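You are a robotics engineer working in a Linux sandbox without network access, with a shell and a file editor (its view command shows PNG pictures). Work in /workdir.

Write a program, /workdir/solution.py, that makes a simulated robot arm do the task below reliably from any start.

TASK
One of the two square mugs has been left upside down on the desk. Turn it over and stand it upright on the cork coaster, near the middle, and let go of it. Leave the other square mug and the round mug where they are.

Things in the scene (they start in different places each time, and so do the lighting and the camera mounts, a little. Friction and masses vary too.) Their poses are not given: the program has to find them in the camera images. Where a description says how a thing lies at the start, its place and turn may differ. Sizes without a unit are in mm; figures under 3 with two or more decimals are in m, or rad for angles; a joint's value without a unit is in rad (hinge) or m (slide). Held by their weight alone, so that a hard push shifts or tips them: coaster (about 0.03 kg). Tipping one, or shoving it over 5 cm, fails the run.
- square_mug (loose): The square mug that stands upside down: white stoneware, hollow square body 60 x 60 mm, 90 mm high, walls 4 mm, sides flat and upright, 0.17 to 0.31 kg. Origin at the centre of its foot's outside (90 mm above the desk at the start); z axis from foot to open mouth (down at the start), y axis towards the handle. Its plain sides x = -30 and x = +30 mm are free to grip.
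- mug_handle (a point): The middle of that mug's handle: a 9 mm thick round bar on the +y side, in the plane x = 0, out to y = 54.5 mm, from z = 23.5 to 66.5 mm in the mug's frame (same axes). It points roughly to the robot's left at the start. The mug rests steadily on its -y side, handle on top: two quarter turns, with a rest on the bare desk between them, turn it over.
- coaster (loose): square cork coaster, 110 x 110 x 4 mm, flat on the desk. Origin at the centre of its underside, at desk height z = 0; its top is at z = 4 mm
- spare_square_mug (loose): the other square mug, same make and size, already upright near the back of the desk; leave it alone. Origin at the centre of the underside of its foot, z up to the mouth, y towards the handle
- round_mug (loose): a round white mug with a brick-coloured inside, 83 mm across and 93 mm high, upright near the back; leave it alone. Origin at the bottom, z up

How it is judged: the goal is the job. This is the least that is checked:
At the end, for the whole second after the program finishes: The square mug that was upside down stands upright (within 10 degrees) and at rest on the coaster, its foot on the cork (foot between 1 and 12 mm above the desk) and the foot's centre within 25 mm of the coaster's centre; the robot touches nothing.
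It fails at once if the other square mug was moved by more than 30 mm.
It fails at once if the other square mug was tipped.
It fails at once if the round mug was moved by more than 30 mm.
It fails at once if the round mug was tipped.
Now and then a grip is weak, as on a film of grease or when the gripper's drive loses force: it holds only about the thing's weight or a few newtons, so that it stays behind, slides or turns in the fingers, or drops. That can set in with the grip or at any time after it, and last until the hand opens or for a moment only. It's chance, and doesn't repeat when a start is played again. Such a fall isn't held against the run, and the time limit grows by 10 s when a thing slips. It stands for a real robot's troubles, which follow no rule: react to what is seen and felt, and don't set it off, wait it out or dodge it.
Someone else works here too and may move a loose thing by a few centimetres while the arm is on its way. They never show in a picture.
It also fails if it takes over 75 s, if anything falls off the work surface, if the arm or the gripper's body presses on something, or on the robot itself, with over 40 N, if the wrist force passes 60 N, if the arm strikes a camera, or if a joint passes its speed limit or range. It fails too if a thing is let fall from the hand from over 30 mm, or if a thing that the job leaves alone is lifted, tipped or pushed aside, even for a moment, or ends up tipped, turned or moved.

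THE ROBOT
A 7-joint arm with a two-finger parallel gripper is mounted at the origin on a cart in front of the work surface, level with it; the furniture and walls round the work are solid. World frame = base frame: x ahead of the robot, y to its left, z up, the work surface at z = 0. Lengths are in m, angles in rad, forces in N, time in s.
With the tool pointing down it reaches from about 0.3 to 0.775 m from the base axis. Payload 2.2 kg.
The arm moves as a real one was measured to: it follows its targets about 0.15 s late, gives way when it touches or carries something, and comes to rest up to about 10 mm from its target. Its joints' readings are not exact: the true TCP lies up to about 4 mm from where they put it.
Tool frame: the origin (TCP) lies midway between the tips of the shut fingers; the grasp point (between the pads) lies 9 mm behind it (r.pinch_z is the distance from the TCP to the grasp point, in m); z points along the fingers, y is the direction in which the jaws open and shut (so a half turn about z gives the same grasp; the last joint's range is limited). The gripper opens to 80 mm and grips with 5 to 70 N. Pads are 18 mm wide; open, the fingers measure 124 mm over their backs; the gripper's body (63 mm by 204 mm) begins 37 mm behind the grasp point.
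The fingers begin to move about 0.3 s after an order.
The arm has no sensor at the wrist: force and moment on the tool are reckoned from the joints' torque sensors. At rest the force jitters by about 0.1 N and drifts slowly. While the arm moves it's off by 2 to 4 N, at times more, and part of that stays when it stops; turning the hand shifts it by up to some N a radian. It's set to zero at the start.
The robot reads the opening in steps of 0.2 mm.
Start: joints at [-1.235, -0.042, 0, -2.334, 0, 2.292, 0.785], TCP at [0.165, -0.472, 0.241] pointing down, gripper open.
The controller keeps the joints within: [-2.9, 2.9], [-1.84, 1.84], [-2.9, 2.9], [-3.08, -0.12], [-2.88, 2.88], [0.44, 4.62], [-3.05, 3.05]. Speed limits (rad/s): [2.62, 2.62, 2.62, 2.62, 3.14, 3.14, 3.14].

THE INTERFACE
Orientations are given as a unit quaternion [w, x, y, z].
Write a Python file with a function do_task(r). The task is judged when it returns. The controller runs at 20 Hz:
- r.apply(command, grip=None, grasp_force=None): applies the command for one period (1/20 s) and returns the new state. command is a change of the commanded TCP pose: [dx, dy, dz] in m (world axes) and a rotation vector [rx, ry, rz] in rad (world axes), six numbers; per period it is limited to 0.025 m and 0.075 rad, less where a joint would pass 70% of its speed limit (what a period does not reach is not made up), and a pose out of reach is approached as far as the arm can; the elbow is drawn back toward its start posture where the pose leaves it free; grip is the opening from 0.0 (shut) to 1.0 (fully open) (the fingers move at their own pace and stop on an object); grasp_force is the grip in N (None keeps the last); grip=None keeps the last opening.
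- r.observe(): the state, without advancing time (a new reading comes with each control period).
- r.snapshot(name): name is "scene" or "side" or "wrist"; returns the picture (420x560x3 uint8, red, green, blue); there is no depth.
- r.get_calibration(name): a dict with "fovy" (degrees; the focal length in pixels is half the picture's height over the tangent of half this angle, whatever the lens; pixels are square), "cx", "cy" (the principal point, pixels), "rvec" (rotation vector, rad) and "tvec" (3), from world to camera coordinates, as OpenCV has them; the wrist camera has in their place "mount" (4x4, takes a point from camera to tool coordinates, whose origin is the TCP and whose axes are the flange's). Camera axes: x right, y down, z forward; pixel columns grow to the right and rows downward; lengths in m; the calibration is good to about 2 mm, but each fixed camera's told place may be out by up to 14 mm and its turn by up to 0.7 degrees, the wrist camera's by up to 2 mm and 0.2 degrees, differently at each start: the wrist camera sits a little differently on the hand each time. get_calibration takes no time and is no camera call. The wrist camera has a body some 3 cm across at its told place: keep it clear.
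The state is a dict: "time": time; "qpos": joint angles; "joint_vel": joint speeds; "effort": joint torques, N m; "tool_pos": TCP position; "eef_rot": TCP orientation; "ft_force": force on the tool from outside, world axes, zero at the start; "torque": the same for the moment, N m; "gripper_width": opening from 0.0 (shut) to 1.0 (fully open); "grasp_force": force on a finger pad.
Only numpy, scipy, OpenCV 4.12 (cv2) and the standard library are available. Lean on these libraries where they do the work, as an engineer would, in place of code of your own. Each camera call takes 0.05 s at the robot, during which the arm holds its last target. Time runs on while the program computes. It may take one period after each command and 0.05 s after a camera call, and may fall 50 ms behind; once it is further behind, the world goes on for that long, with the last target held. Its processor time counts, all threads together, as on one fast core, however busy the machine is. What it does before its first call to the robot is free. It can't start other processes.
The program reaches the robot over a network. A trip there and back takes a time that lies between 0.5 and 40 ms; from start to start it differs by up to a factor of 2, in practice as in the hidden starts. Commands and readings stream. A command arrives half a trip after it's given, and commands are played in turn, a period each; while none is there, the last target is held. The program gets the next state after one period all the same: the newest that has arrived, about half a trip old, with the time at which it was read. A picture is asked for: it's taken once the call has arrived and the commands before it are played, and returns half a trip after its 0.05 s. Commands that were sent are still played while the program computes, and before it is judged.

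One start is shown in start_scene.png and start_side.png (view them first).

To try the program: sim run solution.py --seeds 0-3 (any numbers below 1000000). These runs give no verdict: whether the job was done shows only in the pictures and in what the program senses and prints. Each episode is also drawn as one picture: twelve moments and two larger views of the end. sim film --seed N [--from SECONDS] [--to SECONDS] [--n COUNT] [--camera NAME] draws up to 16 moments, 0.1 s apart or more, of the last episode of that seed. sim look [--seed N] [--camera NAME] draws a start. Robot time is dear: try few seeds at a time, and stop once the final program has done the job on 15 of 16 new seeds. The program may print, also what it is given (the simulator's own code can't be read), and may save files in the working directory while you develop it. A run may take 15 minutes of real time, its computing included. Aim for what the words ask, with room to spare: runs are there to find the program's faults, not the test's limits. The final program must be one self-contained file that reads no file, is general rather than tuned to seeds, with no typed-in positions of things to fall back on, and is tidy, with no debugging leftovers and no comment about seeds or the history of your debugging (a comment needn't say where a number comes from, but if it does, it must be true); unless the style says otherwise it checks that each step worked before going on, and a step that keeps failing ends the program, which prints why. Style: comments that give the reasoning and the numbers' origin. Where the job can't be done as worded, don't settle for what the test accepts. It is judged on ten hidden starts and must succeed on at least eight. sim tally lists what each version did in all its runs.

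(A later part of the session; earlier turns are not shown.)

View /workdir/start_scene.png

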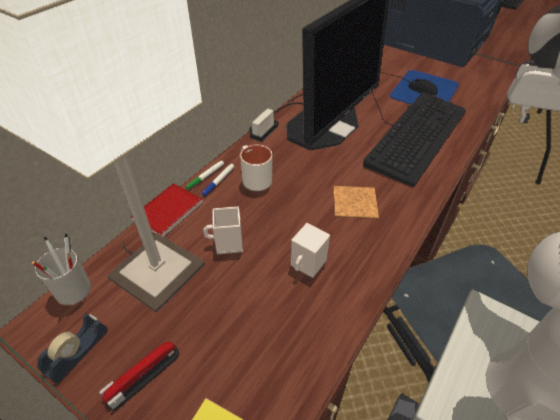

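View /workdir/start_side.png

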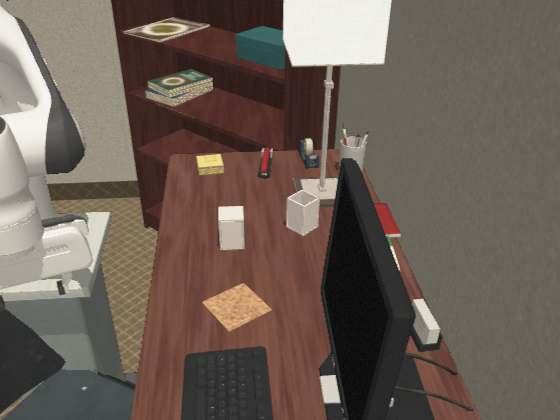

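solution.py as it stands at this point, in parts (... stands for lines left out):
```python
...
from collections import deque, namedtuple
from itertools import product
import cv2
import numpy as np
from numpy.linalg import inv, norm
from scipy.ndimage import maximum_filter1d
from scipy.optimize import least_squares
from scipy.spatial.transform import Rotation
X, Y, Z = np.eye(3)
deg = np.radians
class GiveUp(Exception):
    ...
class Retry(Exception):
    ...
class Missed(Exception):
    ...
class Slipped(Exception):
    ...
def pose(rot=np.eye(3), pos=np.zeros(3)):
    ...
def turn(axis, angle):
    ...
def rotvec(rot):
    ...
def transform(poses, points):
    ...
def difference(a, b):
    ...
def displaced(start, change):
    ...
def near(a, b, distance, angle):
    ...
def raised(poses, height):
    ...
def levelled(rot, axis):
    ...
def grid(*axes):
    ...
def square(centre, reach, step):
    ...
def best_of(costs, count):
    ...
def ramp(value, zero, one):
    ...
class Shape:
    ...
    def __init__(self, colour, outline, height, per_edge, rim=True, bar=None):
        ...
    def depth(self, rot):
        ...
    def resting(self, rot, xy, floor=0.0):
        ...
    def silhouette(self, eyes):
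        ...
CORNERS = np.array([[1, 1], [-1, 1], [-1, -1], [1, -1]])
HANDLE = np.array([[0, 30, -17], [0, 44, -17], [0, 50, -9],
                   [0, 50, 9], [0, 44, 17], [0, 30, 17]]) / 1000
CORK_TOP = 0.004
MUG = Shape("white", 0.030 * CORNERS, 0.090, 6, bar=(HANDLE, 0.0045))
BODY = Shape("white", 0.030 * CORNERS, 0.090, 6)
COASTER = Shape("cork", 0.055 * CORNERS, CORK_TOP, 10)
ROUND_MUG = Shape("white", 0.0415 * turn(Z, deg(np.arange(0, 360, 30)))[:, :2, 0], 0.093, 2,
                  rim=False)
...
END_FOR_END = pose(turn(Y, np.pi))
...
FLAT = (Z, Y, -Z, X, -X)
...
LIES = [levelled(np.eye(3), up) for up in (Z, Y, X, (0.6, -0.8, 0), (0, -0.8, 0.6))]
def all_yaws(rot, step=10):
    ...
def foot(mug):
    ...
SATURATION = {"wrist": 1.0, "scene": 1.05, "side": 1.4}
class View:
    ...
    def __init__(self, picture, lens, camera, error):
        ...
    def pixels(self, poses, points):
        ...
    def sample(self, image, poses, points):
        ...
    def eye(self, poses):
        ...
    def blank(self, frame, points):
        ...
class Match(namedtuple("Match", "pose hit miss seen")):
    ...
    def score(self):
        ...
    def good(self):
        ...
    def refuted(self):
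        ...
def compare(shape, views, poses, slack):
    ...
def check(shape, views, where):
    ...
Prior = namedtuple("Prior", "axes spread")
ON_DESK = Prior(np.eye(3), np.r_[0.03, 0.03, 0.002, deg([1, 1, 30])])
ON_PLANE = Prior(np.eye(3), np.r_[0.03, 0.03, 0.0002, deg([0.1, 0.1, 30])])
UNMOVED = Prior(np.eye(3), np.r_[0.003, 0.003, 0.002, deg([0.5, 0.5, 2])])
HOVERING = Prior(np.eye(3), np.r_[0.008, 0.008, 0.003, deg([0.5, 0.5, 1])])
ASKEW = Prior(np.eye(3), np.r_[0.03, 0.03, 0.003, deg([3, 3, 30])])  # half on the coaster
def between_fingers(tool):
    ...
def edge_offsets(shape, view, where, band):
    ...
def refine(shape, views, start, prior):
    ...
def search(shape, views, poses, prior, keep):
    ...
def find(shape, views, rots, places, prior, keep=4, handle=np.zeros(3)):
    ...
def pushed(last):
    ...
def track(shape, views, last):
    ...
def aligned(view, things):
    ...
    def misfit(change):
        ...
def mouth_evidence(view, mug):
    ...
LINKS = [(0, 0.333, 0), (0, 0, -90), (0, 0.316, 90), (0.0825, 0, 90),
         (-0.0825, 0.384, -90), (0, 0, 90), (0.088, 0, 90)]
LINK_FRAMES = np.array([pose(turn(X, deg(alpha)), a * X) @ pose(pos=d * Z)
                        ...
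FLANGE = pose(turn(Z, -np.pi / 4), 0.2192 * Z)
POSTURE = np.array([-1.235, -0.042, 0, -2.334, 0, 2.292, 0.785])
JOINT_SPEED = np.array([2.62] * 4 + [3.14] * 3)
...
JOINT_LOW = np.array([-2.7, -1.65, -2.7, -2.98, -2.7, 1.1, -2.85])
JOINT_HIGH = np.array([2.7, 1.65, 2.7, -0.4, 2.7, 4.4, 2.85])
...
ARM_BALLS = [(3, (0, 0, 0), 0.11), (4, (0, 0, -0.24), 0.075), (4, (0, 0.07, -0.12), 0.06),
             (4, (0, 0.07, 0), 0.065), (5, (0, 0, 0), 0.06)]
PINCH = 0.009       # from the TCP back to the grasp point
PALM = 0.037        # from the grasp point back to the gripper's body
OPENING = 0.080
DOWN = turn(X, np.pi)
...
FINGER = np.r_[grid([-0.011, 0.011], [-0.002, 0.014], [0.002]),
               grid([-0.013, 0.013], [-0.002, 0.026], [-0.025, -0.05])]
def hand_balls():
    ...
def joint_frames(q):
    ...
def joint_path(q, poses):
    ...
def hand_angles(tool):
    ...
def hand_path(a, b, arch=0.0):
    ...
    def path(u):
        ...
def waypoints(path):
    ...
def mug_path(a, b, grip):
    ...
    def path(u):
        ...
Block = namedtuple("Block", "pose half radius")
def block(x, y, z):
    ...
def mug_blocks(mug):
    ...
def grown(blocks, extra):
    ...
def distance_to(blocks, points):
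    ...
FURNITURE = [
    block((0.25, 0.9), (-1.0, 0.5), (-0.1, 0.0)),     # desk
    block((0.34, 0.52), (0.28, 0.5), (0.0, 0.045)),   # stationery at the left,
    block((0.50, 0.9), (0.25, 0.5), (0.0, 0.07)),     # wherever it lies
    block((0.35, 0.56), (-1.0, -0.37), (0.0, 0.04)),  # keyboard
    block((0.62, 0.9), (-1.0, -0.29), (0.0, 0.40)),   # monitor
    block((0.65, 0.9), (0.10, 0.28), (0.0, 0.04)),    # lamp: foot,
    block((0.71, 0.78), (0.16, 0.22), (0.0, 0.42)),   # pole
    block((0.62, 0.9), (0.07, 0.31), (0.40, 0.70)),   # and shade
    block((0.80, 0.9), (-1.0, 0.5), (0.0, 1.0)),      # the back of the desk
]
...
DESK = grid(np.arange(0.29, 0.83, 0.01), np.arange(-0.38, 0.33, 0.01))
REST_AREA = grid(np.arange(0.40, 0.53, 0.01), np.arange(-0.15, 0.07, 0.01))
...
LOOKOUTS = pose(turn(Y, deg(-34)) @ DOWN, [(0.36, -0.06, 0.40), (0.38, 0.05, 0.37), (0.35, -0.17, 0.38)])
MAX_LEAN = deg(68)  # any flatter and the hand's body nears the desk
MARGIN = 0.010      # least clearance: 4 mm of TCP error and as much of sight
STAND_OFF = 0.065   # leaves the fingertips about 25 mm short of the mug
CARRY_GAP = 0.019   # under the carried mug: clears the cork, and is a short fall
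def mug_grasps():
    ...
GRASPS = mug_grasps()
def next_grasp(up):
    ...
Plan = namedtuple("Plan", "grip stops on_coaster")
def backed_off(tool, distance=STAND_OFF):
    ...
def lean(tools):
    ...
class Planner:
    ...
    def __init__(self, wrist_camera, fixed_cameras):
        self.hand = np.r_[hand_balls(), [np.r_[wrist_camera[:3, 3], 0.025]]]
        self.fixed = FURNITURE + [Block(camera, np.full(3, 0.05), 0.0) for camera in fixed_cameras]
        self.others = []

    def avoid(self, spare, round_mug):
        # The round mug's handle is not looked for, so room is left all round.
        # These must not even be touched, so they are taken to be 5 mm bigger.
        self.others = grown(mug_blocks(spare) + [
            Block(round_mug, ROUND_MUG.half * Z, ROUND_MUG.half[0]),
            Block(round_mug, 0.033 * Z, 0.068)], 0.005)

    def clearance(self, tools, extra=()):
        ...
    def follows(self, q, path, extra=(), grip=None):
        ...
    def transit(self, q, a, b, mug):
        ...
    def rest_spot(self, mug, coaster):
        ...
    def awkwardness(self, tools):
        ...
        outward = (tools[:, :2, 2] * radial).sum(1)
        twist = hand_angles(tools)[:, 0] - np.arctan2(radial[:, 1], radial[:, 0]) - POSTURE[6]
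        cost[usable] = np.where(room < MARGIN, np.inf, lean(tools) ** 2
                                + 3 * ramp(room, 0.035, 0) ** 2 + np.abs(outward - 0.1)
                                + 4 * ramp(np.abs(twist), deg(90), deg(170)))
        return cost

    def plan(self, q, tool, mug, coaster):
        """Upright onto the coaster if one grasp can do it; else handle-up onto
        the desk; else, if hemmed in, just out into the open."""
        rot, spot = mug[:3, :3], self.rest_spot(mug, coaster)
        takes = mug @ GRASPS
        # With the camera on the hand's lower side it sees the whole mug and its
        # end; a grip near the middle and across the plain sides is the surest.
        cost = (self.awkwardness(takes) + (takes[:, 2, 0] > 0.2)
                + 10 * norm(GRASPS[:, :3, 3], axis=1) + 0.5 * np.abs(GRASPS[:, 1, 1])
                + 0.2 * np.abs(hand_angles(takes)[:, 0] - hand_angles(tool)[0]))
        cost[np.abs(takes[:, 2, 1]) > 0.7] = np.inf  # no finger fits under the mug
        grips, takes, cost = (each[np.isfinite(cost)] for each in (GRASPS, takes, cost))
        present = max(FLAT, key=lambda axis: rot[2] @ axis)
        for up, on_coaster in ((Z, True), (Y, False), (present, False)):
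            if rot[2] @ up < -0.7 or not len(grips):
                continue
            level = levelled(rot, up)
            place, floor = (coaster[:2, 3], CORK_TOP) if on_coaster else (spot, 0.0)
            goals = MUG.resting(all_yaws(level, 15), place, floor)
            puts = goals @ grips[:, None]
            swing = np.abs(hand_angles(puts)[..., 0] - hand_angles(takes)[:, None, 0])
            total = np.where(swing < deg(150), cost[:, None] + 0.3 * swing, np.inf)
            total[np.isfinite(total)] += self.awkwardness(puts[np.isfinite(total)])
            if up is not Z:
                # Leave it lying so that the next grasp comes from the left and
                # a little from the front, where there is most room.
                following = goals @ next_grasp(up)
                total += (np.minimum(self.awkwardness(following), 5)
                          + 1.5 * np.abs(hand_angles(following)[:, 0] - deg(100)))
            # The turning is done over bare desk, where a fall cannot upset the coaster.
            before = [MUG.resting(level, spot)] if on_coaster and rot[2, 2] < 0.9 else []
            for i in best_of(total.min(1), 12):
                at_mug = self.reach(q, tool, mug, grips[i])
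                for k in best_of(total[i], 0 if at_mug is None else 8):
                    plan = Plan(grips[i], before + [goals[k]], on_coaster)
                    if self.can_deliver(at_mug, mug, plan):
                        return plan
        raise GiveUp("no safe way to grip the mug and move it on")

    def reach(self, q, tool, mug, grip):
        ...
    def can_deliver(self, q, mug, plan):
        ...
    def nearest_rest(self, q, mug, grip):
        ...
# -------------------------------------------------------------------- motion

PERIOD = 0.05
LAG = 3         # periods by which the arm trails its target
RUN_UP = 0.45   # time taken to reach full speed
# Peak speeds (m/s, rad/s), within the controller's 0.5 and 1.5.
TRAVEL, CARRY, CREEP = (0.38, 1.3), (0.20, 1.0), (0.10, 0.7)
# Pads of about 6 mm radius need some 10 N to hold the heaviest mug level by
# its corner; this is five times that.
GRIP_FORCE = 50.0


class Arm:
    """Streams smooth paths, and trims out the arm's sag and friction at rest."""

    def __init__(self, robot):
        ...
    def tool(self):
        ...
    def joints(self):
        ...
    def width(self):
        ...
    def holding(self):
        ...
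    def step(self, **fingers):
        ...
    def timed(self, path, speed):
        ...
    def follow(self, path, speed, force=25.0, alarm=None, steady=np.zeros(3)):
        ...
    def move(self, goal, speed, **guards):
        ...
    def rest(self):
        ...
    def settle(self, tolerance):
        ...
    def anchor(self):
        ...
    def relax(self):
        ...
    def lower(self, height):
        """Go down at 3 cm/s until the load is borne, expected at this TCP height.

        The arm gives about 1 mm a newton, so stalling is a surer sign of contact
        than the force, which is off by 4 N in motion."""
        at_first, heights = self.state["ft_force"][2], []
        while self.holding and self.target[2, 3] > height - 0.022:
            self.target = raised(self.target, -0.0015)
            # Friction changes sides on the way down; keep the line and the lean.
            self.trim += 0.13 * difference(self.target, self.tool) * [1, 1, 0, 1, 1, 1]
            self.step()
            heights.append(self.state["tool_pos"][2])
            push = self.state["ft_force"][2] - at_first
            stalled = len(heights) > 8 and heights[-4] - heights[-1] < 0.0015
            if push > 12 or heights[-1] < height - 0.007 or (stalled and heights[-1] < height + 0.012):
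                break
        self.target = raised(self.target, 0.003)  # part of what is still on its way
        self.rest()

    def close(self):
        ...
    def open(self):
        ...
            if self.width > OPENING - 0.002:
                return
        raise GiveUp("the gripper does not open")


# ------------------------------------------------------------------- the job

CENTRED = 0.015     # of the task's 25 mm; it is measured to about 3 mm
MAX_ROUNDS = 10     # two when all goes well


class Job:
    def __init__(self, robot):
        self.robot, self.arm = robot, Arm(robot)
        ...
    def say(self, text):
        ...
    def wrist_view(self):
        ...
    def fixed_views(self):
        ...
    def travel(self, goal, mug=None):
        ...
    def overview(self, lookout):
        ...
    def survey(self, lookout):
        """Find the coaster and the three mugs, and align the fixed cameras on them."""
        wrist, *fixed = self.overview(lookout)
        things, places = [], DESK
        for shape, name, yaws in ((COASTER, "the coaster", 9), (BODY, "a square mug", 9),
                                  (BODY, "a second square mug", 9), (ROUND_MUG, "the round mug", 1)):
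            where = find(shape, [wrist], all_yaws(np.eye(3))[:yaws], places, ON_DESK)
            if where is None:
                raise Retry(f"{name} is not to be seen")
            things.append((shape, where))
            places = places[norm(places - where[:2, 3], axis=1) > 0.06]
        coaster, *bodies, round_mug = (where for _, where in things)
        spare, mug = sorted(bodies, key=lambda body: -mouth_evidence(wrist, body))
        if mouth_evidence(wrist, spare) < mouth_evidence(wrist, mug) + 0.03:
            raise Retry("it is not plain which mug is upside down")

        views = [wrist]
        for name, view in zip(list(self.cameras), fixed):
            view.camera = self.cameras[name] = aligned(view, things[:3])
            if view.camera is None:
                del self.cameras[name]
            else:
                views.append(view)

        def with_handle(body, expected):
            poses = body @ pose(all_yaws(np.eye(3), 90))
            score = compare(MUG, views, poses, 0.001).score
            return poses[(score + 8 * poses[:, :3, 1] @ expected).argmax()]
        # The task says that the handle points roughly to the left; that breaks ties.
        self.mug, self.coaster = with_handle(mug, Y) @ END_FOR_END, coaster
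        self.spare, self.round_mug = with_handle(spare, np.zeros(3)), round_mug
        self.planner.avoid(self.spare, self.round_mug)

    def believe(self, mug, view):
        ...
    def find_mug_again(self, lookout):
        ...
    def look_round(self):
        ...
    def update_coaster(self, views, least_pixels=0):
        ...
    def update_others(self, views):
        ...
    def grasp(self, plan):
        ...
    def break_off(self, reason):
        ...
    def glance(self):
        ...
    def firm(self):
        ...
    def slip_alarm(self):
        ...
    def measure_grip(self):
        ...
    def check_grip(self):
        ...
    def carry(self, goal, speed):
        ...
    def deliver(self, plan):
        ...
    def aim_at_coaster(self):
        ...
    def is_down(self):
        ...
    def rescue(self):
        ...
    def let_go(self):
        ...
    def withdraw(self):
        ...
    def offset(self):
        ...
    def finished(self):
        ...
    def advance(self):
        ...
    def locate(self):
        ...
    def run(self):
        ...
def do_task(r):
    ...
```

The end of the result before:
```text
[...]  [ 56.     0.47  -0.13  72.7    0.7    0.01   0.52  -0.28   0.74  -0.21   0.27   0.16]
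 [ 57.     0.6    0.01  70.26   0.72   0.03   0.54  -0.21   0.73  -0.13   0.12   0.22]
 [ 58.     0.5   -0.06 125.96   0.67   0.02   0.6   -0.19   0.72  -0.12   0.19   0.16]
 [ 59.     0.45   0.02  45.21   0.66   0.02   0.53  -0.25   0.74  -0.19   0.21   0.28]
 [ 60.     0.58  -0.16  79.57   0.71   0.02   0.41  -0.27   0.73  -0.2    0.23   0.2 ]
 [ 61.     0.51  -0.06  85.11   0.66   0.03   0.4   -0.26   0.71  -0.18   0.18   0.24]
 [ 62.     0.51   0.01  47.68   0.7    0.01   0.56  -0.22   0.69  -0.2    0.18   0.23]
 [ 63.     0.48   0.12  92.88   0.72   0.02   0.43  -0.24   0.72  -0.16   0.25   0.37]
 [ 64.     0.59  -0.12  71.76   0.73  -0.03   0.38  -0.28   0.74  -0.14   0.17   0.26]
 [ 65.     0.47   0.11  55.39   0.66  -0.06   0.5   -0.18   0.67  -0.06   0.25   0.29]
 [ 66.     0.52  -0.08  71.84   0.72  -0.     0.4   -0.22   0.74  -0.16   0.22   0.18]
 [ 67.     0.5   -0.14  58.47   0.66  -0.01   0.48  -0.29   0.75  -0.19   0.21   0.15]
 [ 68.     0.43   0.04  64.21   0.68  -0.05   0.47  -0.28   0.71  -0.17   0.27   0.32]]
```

```bash
cd /workdir && python3 - <<'E'
s=open('solution.py').read()
def rep(a,b):
    global s
    assert s.count(a)==1,a
    s=s.replace(a,b)
rep('''        self.others = []

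    def avoid(self, spare, round_mug):
        # The round mug's handle is not looked for, so room is left all round.
        # These must not even be touched, so they are taken to be 5 mm bigger.
        self.others = grown(mug_blocks(spare) + [
            Block(round_mug, ROUND_MUG.half * Z, ROUND_MUG.half[0]),
            Block(round_mug, 0.033 * Z, 0.068)], 0.005)
''','''        self.neighbours, self.padding = [], 0.0

    def avoid(self, spare, round_mug):
        # The round mug's handle is not looked for, so room is left all round.
        self.neighbours = mug_blocks(spare) + [
            Block(round_mug, ROUND_MUG.half * Z, ROUND_MUG.half[0]),
            Block(round_mug, 0.033 * Z, 0.068)]

    @property
    def others(self):
        return grown(self.neighbours, self.padding)
''')
rep('''    def plan(self, q, tool, mug, coaster):
        """Upright onto the coaster if one grasp can do it; else handle-up onto
        the desk; else, if hemmed in, just out into the open."""
''','''    def plan(self, q, tool, mug, coaster):
        """The other mugs must not even be touched, so they get 5 mm on top of the
        margin, unless that leaves no way in."""
        for self.padding in (0.005, 0.0):
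            plan = self.best_plan(q, tool, mug, coaster)
            if plan is not None:
                return plan
        raise GiveUp("no safe way to grip the mug and move it on")

    def best_plan(self, q, tool, mug, coaster):
        """Upright onto the coaster if one grasp can do it; else handle-up onto
        the desk; else, if hemmed in, just out into the open; else None."""
''')
rep('''                        return plan
        raise GiveUp("no safe way to grip the mug and move it on")

    def reach''','''                        return plan
        return None

    def reach''')
open('solution.py','w').write(s)
E
python3 dev/t3.py | tail -1; sim run dev/rec.py --seeds 19-22
```

```text
[(('', 2), 145), (('', 3), 22)]
seed 19: ran (34.82 s, 1.0 s of it while the program computed)
  peaks (forces smoothed over 0.04 s; joint_speed as a share of its limit): {'wrist_N': 6.07, 'joint_speed': 0.5}
  printed:
      2.2 s  plan mug [0.545 0.039] up [-0.   -0.01 -1.  ] coaster [ 0.471 -0.229] spare [ 0.737 -0.005] take [68. 38.] put [ 98. -53.]
     16.4 s  set the mug down on the desk
     16.5 s  plan mug [0.511 0.019] up [-0.  1.  0.] coaster [ 0.471 -0.229] spare [ 0.737 -0.005] take [100.  37.] put [ 54. -53.]
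     33.2 s  set the mug down on the coaster
     33.2 s  done: upright, 7 mm from the coaster's centre
    /workdir/data/run_19008.pkl
seed 20: ran (36.26 s, 1.11 s of it while the program computed)
  peaks (forces smoothed over 0.04 s; joint_speed as a share of its limit): {'wrist_N': 5.19, 'joint_speed': 0.51}; upsets: ['square_mug was moved 26 mm at 3.5 s']
  printed:
      2.2 s  plan mug [ 0.484 -0.101] up [ 0.   -0.01 -1.  ] coaster [ 0.498 -0.287] spare [0.695 0.021] take [71. 46.] put [ 86. -45.]
      5.8 s  the mug does not lie as planned for; aiming again
      5.8 s  plan mug [ 0.463 -0.083] up [-0. -0. -1.] coaster [ 0.499 -0.287] spare [0.695 0.021] take [71. 45.] put [101. -45.]
     17.7 s  set the mug down on the desk
     17.7 s  plan mug [ 0.46  -0.081] up [-0.  1. -0.] coaster [ 0.499 -0.287] spare [0.695 0.021] take [101.  38.] put [ 56. -53.]
     34.6 s  set the mug down on the coaster
     34.7 s  done: upright, 4 mm from the coaster's centre
    /workdir/data/run_29968.pkl
seed 21: ran (34.41 s, 0.84 s of it while the program computed)
  peaks (forces smoothed over 0.04 s; joint_speed as a share of its limit): {'wrist_N': 7.23, 'joint_speed': 0.56}
  printed:
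      2.2 s  plan mug [ 0.493 -0.115] up [-0.   -0.01 -1.  ] coaster [ 0.475 -0.273] spare [0.695 0.024] take [34. 38.] put [ 94. -52.]
     16.3 s  set the mug down on the desk
     16.4 s  plan mug [ 0.49  -0.101] up [-0.  1. -0.] coaster [ 0.474 -0.272] spare [0.695 0.024] take [93. 45.] put [ 48. -45.]
     32.8 s  set the mug down on the coaster
     32.8 s  done: upright, 4 mm from the coaster's centre
    /workdir/data/run_69523.pkl
seed 22: ran (47.66 s, 1.89 s of it while the program computed)
  peaks (forces smoothed over 0.04 s; joint_speed as a share of its limit): {'wrist_N': 6.91, 'joint_speed': 0.52}
  printed:
      2.2 s  plan mug [0.458 0.036] up [-0.   -0.01 -1.  ] coaster [ 0.546 -0.18 ] spare [0.565 0.093] take [-4. -8.] put [11. -8.]
     14.5 s  set the mug down on the desk
     14.5 s  plan mug [ 0.403 -0.051] up [-0.   -0.01 -1.  ] coaster [ 0.549 -0.172] spare [0.566 0.098] take [101.  45.] put [101. -45.]
     28.2 s  set the mug down on the desk
     28.3 s  plan mug [ 0.4   -0.049] up [-0.  1. -0.] coaster [ 0.547 -0.178] spare [0.566 0.098] take [100.  38.] put [ 40. -52.]
     45.8 s  set the mug down on the coaster
     45.9 s  done: upright, 1 mm from the coaster's centre
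    /workdir/data/run_78845.pkl
seed 19 drawn, picture: /workdir/pics/film_35_19.png
seed 20 drawn, picture: /workdir/pics/film_35_20.png
seed 21 drawn, picture: /workdir/pics/film_35_21.png
seed 22 drawn, picture: /workdir/pics/film_35_22.png
4 run
```

View /workdir/pics/film_35_22.png

```bash
cd /workdir && cat dev/show.py dev/t8.py; python3 dev/show.py 78845 38 50 | tail -40
```

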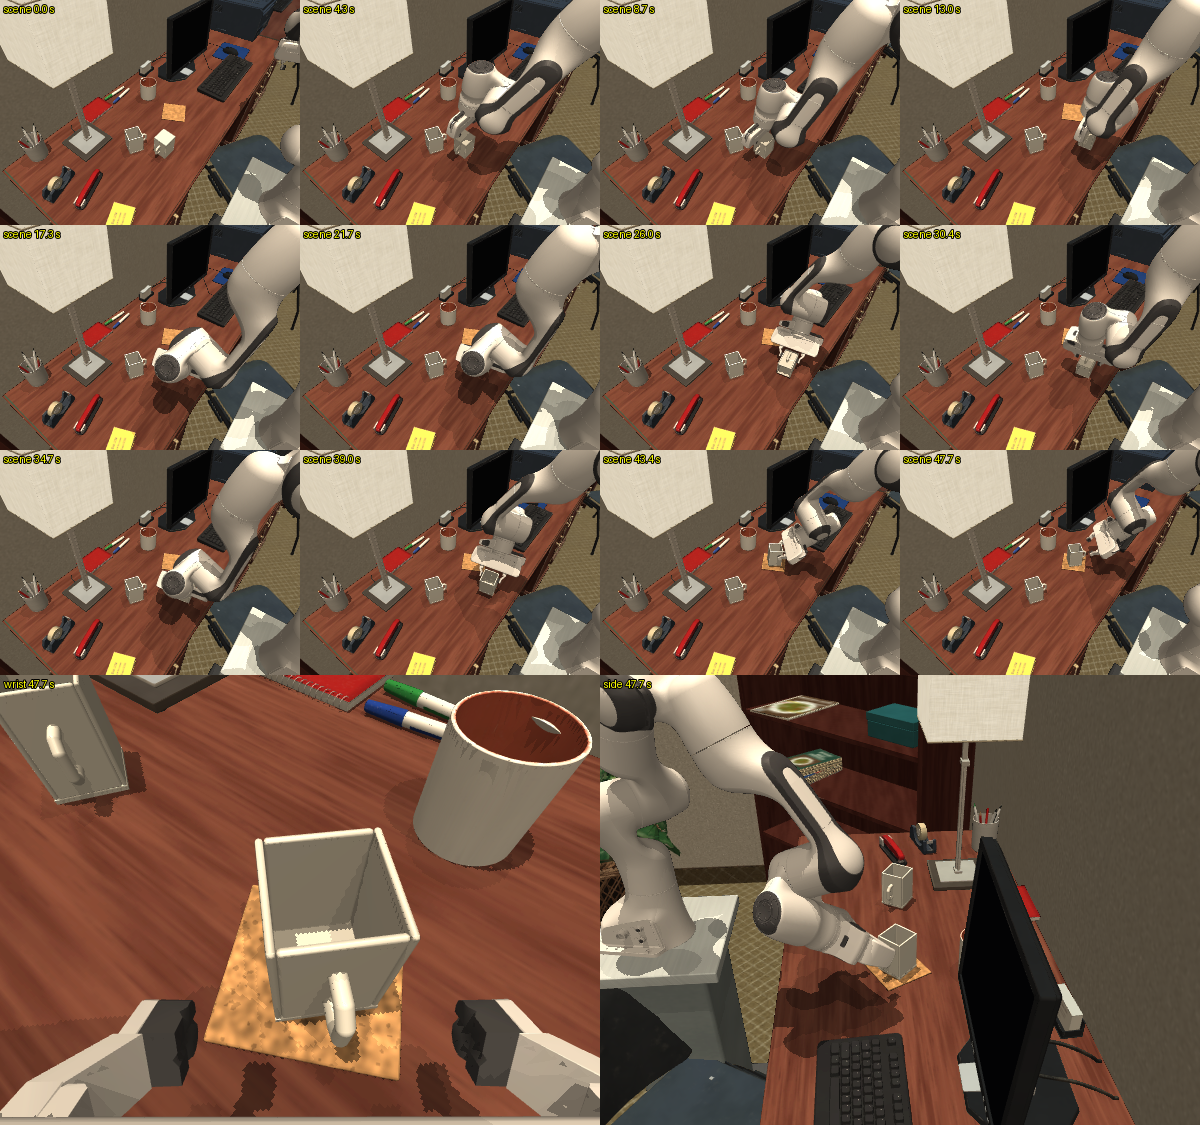

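```text
import sys,pickle;sys.path[:0]=['.','dev']
import solution as S;from solution import *;from draw import *
np.set_printoptions(precision=1,suppress=True,linewidth=200)
cal,log,shots=pickle.load(open('data/run_%s.pkl'%sys.argv[1],'rb'));[cal[n].setdefault('saturation',S.SATURATION[n]) for n in cal];t0,t1=(float(x) for x in (sys.argv[2:4] or (0,99)))
out=[]
for s in shots:
    if s['im'].ndim<3: s['im']=cv2.imdecode(s['im'],1)
    st=s['state']
    if s['cam']!='wrist' or not t0<=st['time']<=t1:continue
    tool=pose(Rotation.from_quat(st['eef_rot'],scalar_first=True).as_matrix(),st['tool_pos']);v=View(s['im'],cal['wrist'],tool@cal['wrist']['mount'],0)
    im=s['im'][...,::-1].copy();txt=''
    for n in ('MUG','COASTER'):
        F=[(Match(*m),a) for k,m,a in s['fits'] if k==n]
        if F:
            m,a=max(F,key=lambda x:x[0].score);overlay(S,im,v,getattr(S,n),m.pose,(0,255,0) if m.good else (0,0,255));d=difference(m.pose,a)
            txt+=' %s %s hit %d miss %d seen %d d %.1f %.1f'%(n[0],m.pose[:3,3]*1000,m.hit,m.miss,m.seen,1000*norm(d[:3]),np.degrees(norm(d[3:])))
            if n=='MUG':txt+=' low %.1f tilt %.1f ev %.3f'%(1000*(m.pose[2,3]-MUG.depth(m.pose[:3,:3])),np.degrees(np.arccos(np.abs(m.pose[2,:3]).max())),mouth_evidence(v,m.pose))
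    print('%.2f %s w%.1f f%.0f'%(st['time'],s['tag'],st['gripper_width']*80,st['grasp_force']),txt)
    cv2.putText(im,'%.1f %s'%(st['time'],s['tag']),(5,25),0,.8,(0,255,255),2);out.append(cv2.resize(im,(400,300),interpolation=cv2.INTER_AREA))
if len(out)>25: out=[out[i] for i in np.linspace(0,len(out)-1,25).astype(int)]
out+=[out[0]*0]*(-len(out)%5);cv2.imwrite('pics/m.png',np.vstack([np.hstack(out[i:i+5]) for i in range(0,len(out),5)]))
last=None;o=[]
for st,T,tag in log:
    if tag!=last and t0<=st['time']<=t1:o.append('%.1f %s'%(st['time'],tag))
    last=tag
print(' | '.join(o))
import sys,pickle;sys.path[:0]=['.','dev']
from solution import *
np.set_printoptions(precision=1,suppress=True,linewidth=200)
cal,log,shots=pickle.load(open('data/run_%s.pkl'%sys.argv[1],'rb'));t0,t1=float(sys.argv[2]),float(sys.argv[3])
for st,T,tag in log:
    if t0<=st['time']<=t1:
        tool=pose(Rotation.from_quat(st['eef_rot'],scalar_first=True).as_matrix(),st['tool_pos']);d=difference(tool,T)
        print('%.2f %s'%(st['time'],tag),tool[:3,3]*1000,d[:3]*1000,np.degrees(d[3:]),st['ft_force'],'%.1f %.1f'%(st['gripper_width']*80,st['grasp_force']),st['qpos'])
38.25 glance w59.3 f50  M [406.8 -53.1  69.4] hit 575 miss 0 seen 620 d 0.1 0.0 low 16.1 tilt 44.7 ev 0.343
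38.73 glance w59.3 f50  M [398.3 -52.6  79.1] hit 575 miss 0 seen 612 d 0.1 0.1 low 25.5 tilt 24.9 ev 0.485
39.19 glance w59.3 f50  M [398.  -52.3  62.6] hit 575 miss 0 seen 611 d 0.1 0.2 low 14.3 tilt 6.7 ev 1.046
39.77 glance w59.3 f50  M [402.7 -50.5  60.7] hit 574 miss 0 seen 615 d 0.0 0.0 low 14.3 tilt 2.5 ev 1.058
40.23 glance w59.3 f50  M [413.2 -61.8  65.8] hit 574 miss 0 seen 615 d 0.0 0.0 low 19.2 tilt 2.1 ev 1.066
40.70 glance w59.3 f50  M [ 462.9 -106.5   67.5] hit 575 miss 0 seen 595 d 0.1 0.1 low 21.1 tilt 2.1 ev 1.014
41.17 glance w59.3 f50  M [ 519.8 -152.6   67.9] hit 575 miss 0 seen 595 d 0.0 0.1 low 21.8 tilt 1.9 ev 1.017
41.84 glance w59.3 f50  M [ 545.1 -173.    67. ] hit 569 miss 0 seen 595 d 0.0 0.0 low 21.3 tilt 1.1 ev 1.000 C [ 546.6 -178.1    1.5] hit 208 miss 0 seen 210 d 4.6 0.1
42.30 glance w59.3 f50  M [ 545.8 -172.1   67.4] hit 550 miss 0 seen 595 d 0.0 0.1 low 21.6 tilt 1.1 ev 0.989
42.77 glance w59.3 f50  M [ 546.8 -166.7   66.8] hit 575 miss 0 seen 595 d 0.0 0.0 low 21.1 tilt 1.0 ev 0.986
43.99 glance w59.3 f50  M [ 545.2 -170.7   46.1] hit 575 miss 0 seen 595 d 0.0 0.0 low 0.9 tilt 0.3 ev 0.958
45.91 look_round w80.0 f0  M [ 544.3 -173.6   45.6] hit 573 miss 1 seen 651 d 3.1 1.7 low 0.2 tilt 0.6 ev 0.773 C [ 543.9 -172.8   -1. ] hit 382 miss 0 seen 389 d 6.7 0.1
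39.3 rest | 39.8 follow | 41.5 rest | 42.0 follow | 42.6 rest | 42.8 lower | 43.8 rest | 44.0 open | 44.6 follow | 45.5 rest
```

```bash
cd /workdir && python3 - <<'E'
s=open('dev/rec.py').read()
s=s.replace("    try:\n        job.run()","""    sv=job.survey
    def survey(l):
        sv(l);job.say('true coaster %s spare %s round %s'%(job.coaster[:2,3],job.spare[:2,3],job.round_mug[:2,3]))
        job.coaster=S.pose(pos=[.025,-.025,0])@job.coaster;job.spare=S.pose(pos=[.02,.025,0])@job.spare;job.planner.avoid(job.spare,job.round_mug)
    job.survey=survey
    dl=job.deliver;done=[]
    def deliver(p):
        if p.on_coaster and not done:
            done.append(1);sh=S.pose(pos=[-.028,.022,0]);job.coaster=sh@job.coaster;p=p._replace(stops=p.stops[:-1]+[sh@p.stops[-1]])
        dl(p);job.say('coaster now %s spare %s'%(job.coaster[:2,3],job.spare[:2,3]))
    job.deliver=deliver
    try:
        job.run()""")
open('dev/f_b.py','w').write(s)
E
sim run dev/f_b.py --seeds 23-24
```

```text
seed 23: ran (35.67 s, 1.77 s of it while the program computed)
  peaks (forces smoothed over 0.04 s; joint_speed as a share of its limit): {'wrist_N': 5.52, 'joint_speed': 0.5}; upsets: ['square_mug was moved 27 mm at 3.6 s']
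  printed:
      2.2 s  true coaster [ 0.5193 -0.1441] spare [0.6945 0.009 ] round [ 0.7495 -0.1974]
      2.2 s  plan mug [0.51  0.095] up [ 0.01 -0.01 -1.  ] coaster [ 0.544 -0.169] spare [0.714 0.034] take [89. 31.] put [104. -60.]
      5.8 s  the mug does not lie as planned for; aiming again
      5.8 s  plan mug [0.534 0.116] up [-0.01 -0.01 -1.  ] coaster [ 0.526 -0.14 ] spare [0.714 0.034] take [89. 30.] put [104. -60.]
     17.0 s  coaster now [ 0.526  -0.1404] spare [0.7006 0.0136]
     17.0 s  set the mug down on the desk
     17.0 s  plan mug [0.49 0.06] up [-0.    1.   -0.01] coaster [ 0.52  -0.142] spare [0.695 0.01 ] take [104.  38.] put [ 74. -53.]
     33.9 s  coaster now [ 0.5192 -0.1425] spare [0.6955 0.0095]
     33.9 s  set the mug down on the coaster
     34.0 s  done: upright, 4 mm from the coaster's centre
    /workdir/data/run_31384.pkl
seed 24: ran (46.7 s, 1.41 s of it while the program computed)
  peaks (forces smoothed over 0.04 s; joint_speed as a share of its limit): {'wrist_N': 6.99, 'joint_speed': 0.5}; upsets: ['square_mug was moved 35 mm at 3.4 s']
  printed:
      2.2 s  true coaster [ 0.4788 -0.2431] spare [0.7419 0.0465] round [ 0.7918 -0.1999]
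      2.2 s  plan mug [ 0.527 -0.048] up [-0.   -0.01 -1.  ] coaster [ 0.504 -0.268] spare [0.762 0.072] take [47. 38.] put [ 92. -52.]
      5.5 s  the mug does not lie as planned for; aiming again
      5.5 s  plan mug [ 0.492 -0.061] up [-0.01  0.   -1.  ] coaster [ 0.476 -0.241] spare [0.762 0.072] take [47. 37.] put [ 92. -53.]
     11.6 s  the mug has slipped; putting it down
     15.7 s  plan mug [ 0.5   -0.056] up [-0.  0. -1.] coaster [ 0.476 -0.239] spare [0.743 0.046] take [47. 37.] put [ 92. -53.]
     28.0 s  coaster now [ 0.4769 -0.2387] spare [0.7435 0.0461]
     28.0 s  set the mug down on the desk
     28.0 s  plan mug [ 0.5   -0.061] up [-0.  1. -0.] coaster [ 0.478 -0.242] spare [0.743 0.046] take [95. 38.] put [ 65. -53.]
     45.0 s  coaster now [ 0.4788 -0.2419] spare [0.7435 0.0461]
     45.0 s  set the mug down on the coaster
     45.1 s  done: upright, 0 mm from the coaster's centre
    /workdir/data/run_27994.pkl
seed 23 drawn, picture: /workdir/pics/film_37_23.png
seed 24 drawn, picture: /workdir/pics/film_37_24.png
2 run
```

```bash
cd /workdir && python3 dev/show.py 27994 7 16 | tail -40
```

View /workdir/pics/m.png

```text
9.70 grasp w80.0 f0  M [490.6 -60.8  41.9] hit 505 miss 0 seen 563 d 1.1 0.8 low -3.2 tilt 0.2 ev 0.000
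10.43 grasp w59.3 f50  M [487.3 -58.1  41.4] hit 456 miss 0 seen 456 d 4.2 0.2 low -3.7 tilt 0.2 ev 0.000
10.55 glance w59.5 f27  M [487.1 -58.3  41.5] hit 459 miss 0 seen 459 d 0.2 0.6 low -4.0 tilt 0.7 ev 0.000
11.03 glance w59.5 f26  M [489.7 -58.9  43. ] hit 461 miss 0 seen 461 d 0.9 0.6 low -2.9 tilt 1.3 ev 0.000
11.61 glance w59.5 f26  M [500.  -53.9  49.6] hit 518 miss 0 seen 518 d 8.6 11.4 low -1.8 tilt 13.7 ev 0.000
11.68 measure_grip w59.5 f26  M [500.2 -53.4  50.3] hit 717 miss 6 seen 807 d 22.4 7.4 low -0.8 tilt 13.0 ev 0.000
13.77 measure_grip w59.5 f26  M [500.5 -54.6  42.9] hit 603 miss 7 seen 756 d 5.7 0.4 low -3.1 tilt 2.0 ev 0.000
15.74 look_round w80.0 f0  M [499.8 -56.2  42.7] hit 425 miss 0 seen 604 d 2.9 1.1 low -2.4 tilt 0.1 ev 0.000 C [ 476.2 -239.     1.2] hit 196 miss 0 seen 196 d 1.0 0.2
7.2 follow | 7.7 rest | 7.9 follow | 9.0 rest | 9.2 settle | 9.3 rest | 9.8 close | 10.5 follow | 11.3 rest | 11.9 follow | 12.6 lower | 13.5 rest | 14.0 open | 14.6 follow | 15.5 rest
```

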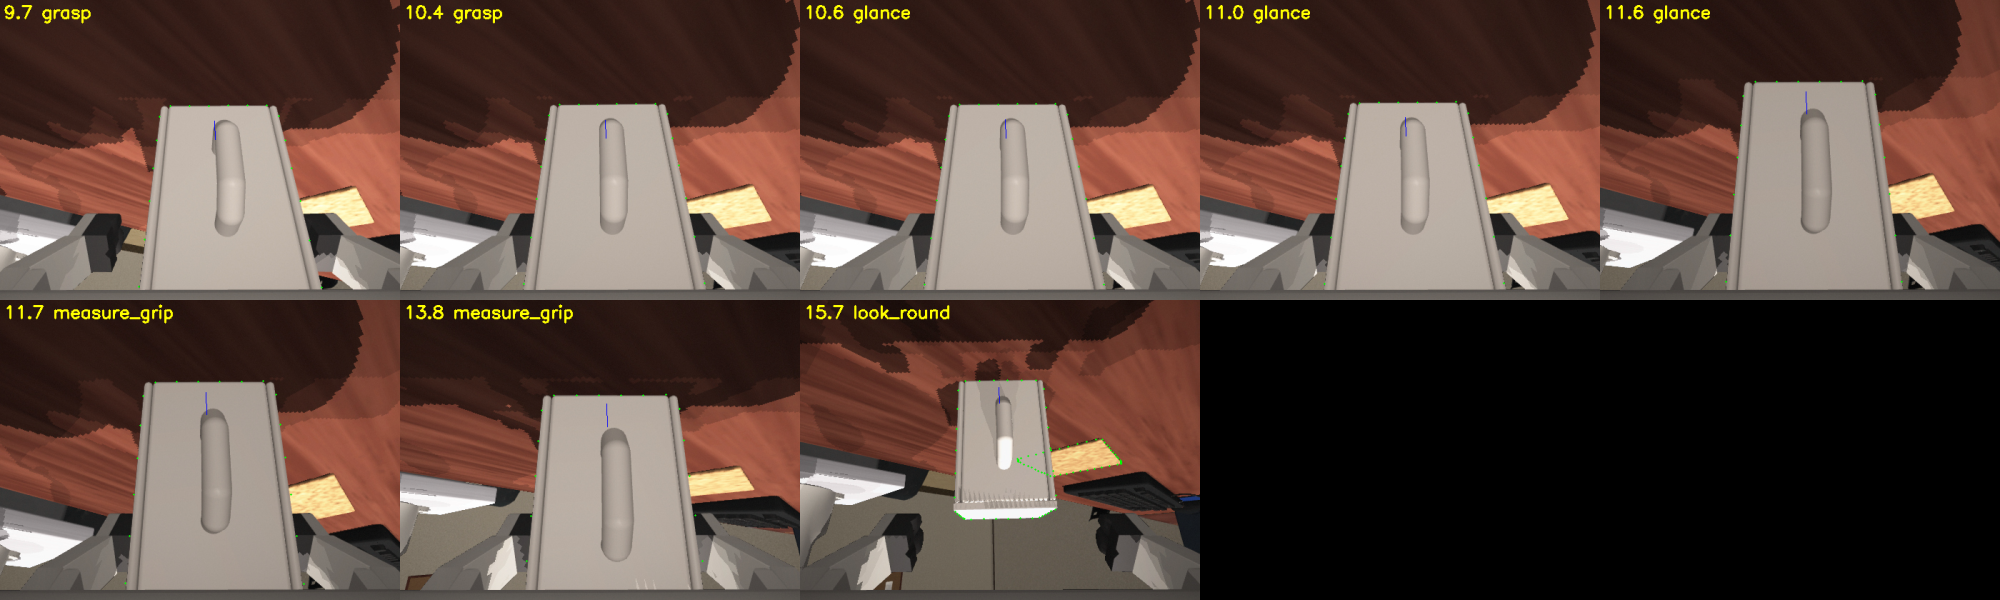

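```bash
cd /workdir && python3 - <<'E'
s=open('solution.py').read()
def rep(a,b):
    global s
    assert s.count(a)==1,a
    s=s.replace(a,b)
rep('''# Pads of about 6 mm radius need some 10 N to hold the heaviest mug level by
# its corner; this is five times that.
''','''# The mug weighs 3 N at most, but it is held off its centre and only friction
# keeps it from turning between the pads; stoneware can take a firm grip.
''')
rep("# of the task's 25 mm; it is measured to about 3 mm","# of the task's 25 mm; the rest is left for errors of sight")
open('solution.py','w').write(s)
import ast,re,collections
t=ast.parse(s)
names=collections.Counter(re.findall(r'[A-Za-z_]\w*',s))
for n in ast.walk(t):
    if isinstance(n,(ast.FunctionDef,ast.ClassDef)) and names[n.name]<2: print('unused def',n.name)
    if isinstance(n,ast.Name) and isinstance(n.ctx,ast.Store) and names[n.id]<2: print('unused',n.id,n.lineno)
    if isinstance(n,ast.Attribute) and isinstance(n.ctx,ast.Store) and names[n.attr]<2: print('unused attr',n.attr)
    if isinstance(n,ast.FunctionDef):
        loads={x.id for x in ast.walk(n) if isinstance(x,ast.Name) and isinstance(x.ctx,ast.Load)}
        for x in ast.walk(n):
            if isinstance(x,ast.Name) and isinstance(x.ctx,ast.Store) and x.id not in loads and x.id!='_': print('unused local',n.name,x.id)
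        for a in n.args.args:
            if a.arg not in loads and a.arg!='self': print('unused arg',n.name,a.arg)
    if isinstance(n,(ast.Import,ast.ImportFrom)):
        for a in n.names:
            if names[a.asname or a.name]<2: print('unused import',a.name)
for i,l in enumerate(s.split('\n'),1):
    if len(l)>100: print(i,len(l),l)
print(re.findall(r'(?i)seed|debug|open\(',s))
E
python3 -m pyflakes solution.py 2>&1 | head -3
```

```text
unused def do_task
230 101         return np.float32(self.focal) * seen[..., :2] / np.maximum(seen[..., 2:], 1e-3) + self.centre
416 101         return np.r_[(view.focal * seen[:, :2] / seen[:, 2:] + view.centre - pixels).ravel(), change]
600 105 LOOKOUTS = pose(turn(Y, deg(-34)) @ DOWN, [(0.36, -0.06, 0.40), (0.38, 0.05, 0.37), (0.35, -0.17, 0.38)])
616 102     for jaw, across, limit, gap in ((X, Y, 0.017, 0.008), (X, Y, 0.017, 0.018), (Y, X, 0.019, 0.008)):
707 105         for shift, arch in ((-0.11 * X + 0.02 * Z, 0.0), (-0.11 * X + 0.06 * Z, 0.06), (0.08 * Z, 0.08)):
941 103             if push > 12 or heights[-1] < height - 0.007 or (stalled and heights[-1] < height + 0.012):
1017 101                                   (BODY, "a second square mug", 9), (ROUND_MUG, "the round mug", 1)):
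1097 103                 apart = [norm(match.pose[:2, 3] - thing[:2, 3]) for thing in (self.mug, others[1 - i])]
1246 101                 arm.lower(arm.tool[2, 3] - min(CARRY_GAP, self.planner.clearance(arm.tool) - MARGIN))
1319 106                 return self.say(f"done: upright, {1000 * self.offset():.0f} mm from the coaster's centre")
['open(', 'open(']
```

```bash
cd /workdir && python3 - <<'E'
s=open('solution.py').read()
def rep(a,b):
    global s
    assert s.count(a)==1,a
    s=s.replace(a,b)
rep('''        return np.float32(self.focal) * seen[..., :2] / np.maximum(seen[..., 2:], 1e-3) + self.centre
''','''        depth = np.maximum(seen[..., 2:], 1e-3)
        return np.float32(self.focal) * seen[..., :2] / depth + self.centre
''')
rep('''        return np.r_[(view.focal * seen[:, :2] / seen[:, 2:] + view.centre - pixels).ravel(), change]
''','''        expected = view.focal * seen[:, :2] / seen[:, 2:] + view.centre
        return np.r_[(expected - pixels).ravel(), change]
''')
rep('''@ DOWN, [(0.36, -0.06, 0.40),''','''@ DOWN,
                [(0.36, -0.06, 0.40),''')
rep('''(X, Y, 0.017, 0.018), (Y, X, 0.019, 0.008)):''','''(X, Y, 0.017, 0.018),
                                    (Y, X, 0.019, 0.008)):''')
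rep('''(-0.11 * X + 0.06 * Z, 0.06), (0.08 * Z, 0.08)):''','''(-0.11 * X + 0.06 * Z, 0.06),
                            (0.08 * Z, 0.08)):''')
rep('''            stalled = len(heights) > 8 and heights[-4] - heights[-1] < 0.0015
            if push > 12 or heights[-1] < height - 0.007 or (stalled and heights[-1] < height + 0.012):
''','''            stalled = len(heights) > 8 and heights[-4] - heights[-1] < 0.0015
            to_go = heights[-1] - height
            if push > 12 or to_go < -0.007 or (stalled and to_go < 0.012):
''')
rep('''        for shape, name, yaws in ((COASTER, "the coaster", 9), (BODY, "a square mug", 9),
                                  (BODY, "a second square mug", 9), (ROUND_MUG, "the round mug", 1)):
''','''        # A square looks the same after nine steps of 10 degrees.
        for shape, name, yaws in ((COASTER, "the coaster", 9), (BODY, "a square mug", 9),
                                  (BODY, "a second square mug", 9),
                                  (ROUND_MUG, "the round mug", 1)):
''')
rep('''                apart = [norm(match.pose[:2, 3] - thing[:2, 3]) for thing in (self.mug, others[1 - i])]
                if match.good and match.hit > 150 and min(apart) > 0.06:
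''','''                apart = min(norm((match.pose - each)[:2, 3]) for each in (self.mug, others[1 - i]))
                if match.good and match.hit > 150 and apart > 0.06:
''')
rep('''                arm.lower(arm.tool[2, 3] - min(CARRY_GAP, self.planner.clearance(arm.tool) - MARGIN))
''','''                room = self.planner.clearance(arm.tool) - MARGIN
                arm.lower(arm.tool[2, 3] - min(CARRY_GAP, room))
''')
rep('''                return self.say(f"done: upright, {1000 * self.offset():.0f} mm from the coaster's centre")
''','''                self.say(f"done: upright, {1000 * self.offset():.0f} mm from the coaster's centre")
                return
''')
open('solution.py','w').write(s)
print(max(len(l) for l in s.split('\n')))
E
md5sum solution.py; sim run solution.py --seeds 100-103
```

```text
99
54bc6353a3d8e2cc0acc5ef15556cbe2  solution.py
seed 100: ran (35.12 s, 0.72 s of it while the program computed)
  peaks (forces smoothed over 0.04 s; joint_speed as a share of its limit): {'wrist_N': 7.74, 'joint_speed': 0.51}
  printed:
     16.8 s  set the mug down on the desk
     33.5 s  set the mug down on the coaster
     33.6 s  done: upright, 1 mm from the coaster's centre
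seed 101: ran (34.81 s, 1.16 s of it while the program computed)
  peaks (forces smoothed over 0.04 s; joint_speed as a share of its limit): {'wrist_N': 6.37, 'joint_speed': 0.51}
  printed:
     16.4 s  set the mug down on the desk
     33.3 s  set the mug down on the coaster
     33.4 s  done: upright, 1 mm from the coaster's centre
seed 102: ran (43.57 s, 1.18 s of it while the program computed)
  peaks (forces smoothed over 0.04 s; joint_speed as a share of its limit): {'wrist_N': 5.41, 'joint_speed': 0.51}; upsets: ['square_mug was moved 26 mm at 3.4 s']
  printed:
      5.6 s  the mug does not lie as planned for; aiming again
     17.7 s  set the mug down on the desk
     25.3 s  the mug has slipped; putting it down
     42.0 s  set the mug down on the coaster
     42.0 s  done: upright, 3 mm from the coaster's centre
seed 103: ran (34.97 s, 1.05 s of it while the program computed)
  peaks (forces smoothed over 0.04 s; joint_speed as a share of its limit): {'wrist_N': 4.75, 'joint_speed': 0.56}; upsets: ['square_mug was moved 18 mm at 3.9 s']
  printed:
      5.0 s  the mug does not lie as planned for; aiming again
     16.8 s  set the mug down on the desk
     33.4 s  set the mug down on the coaster
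     33.5 s  done: upright, 4 mm from the coaster's centre
seed 100 drawn, picture: /workdir/pics/film_41_100.png
seed 101 drawn, picture: /workdir/pics/film_41_101.png
seed 102 drawn, picture: /workdir/pics/film_41_102.png
seed 103 drawn, picture: /workdir/pics/film_41_103.png
4 run
```

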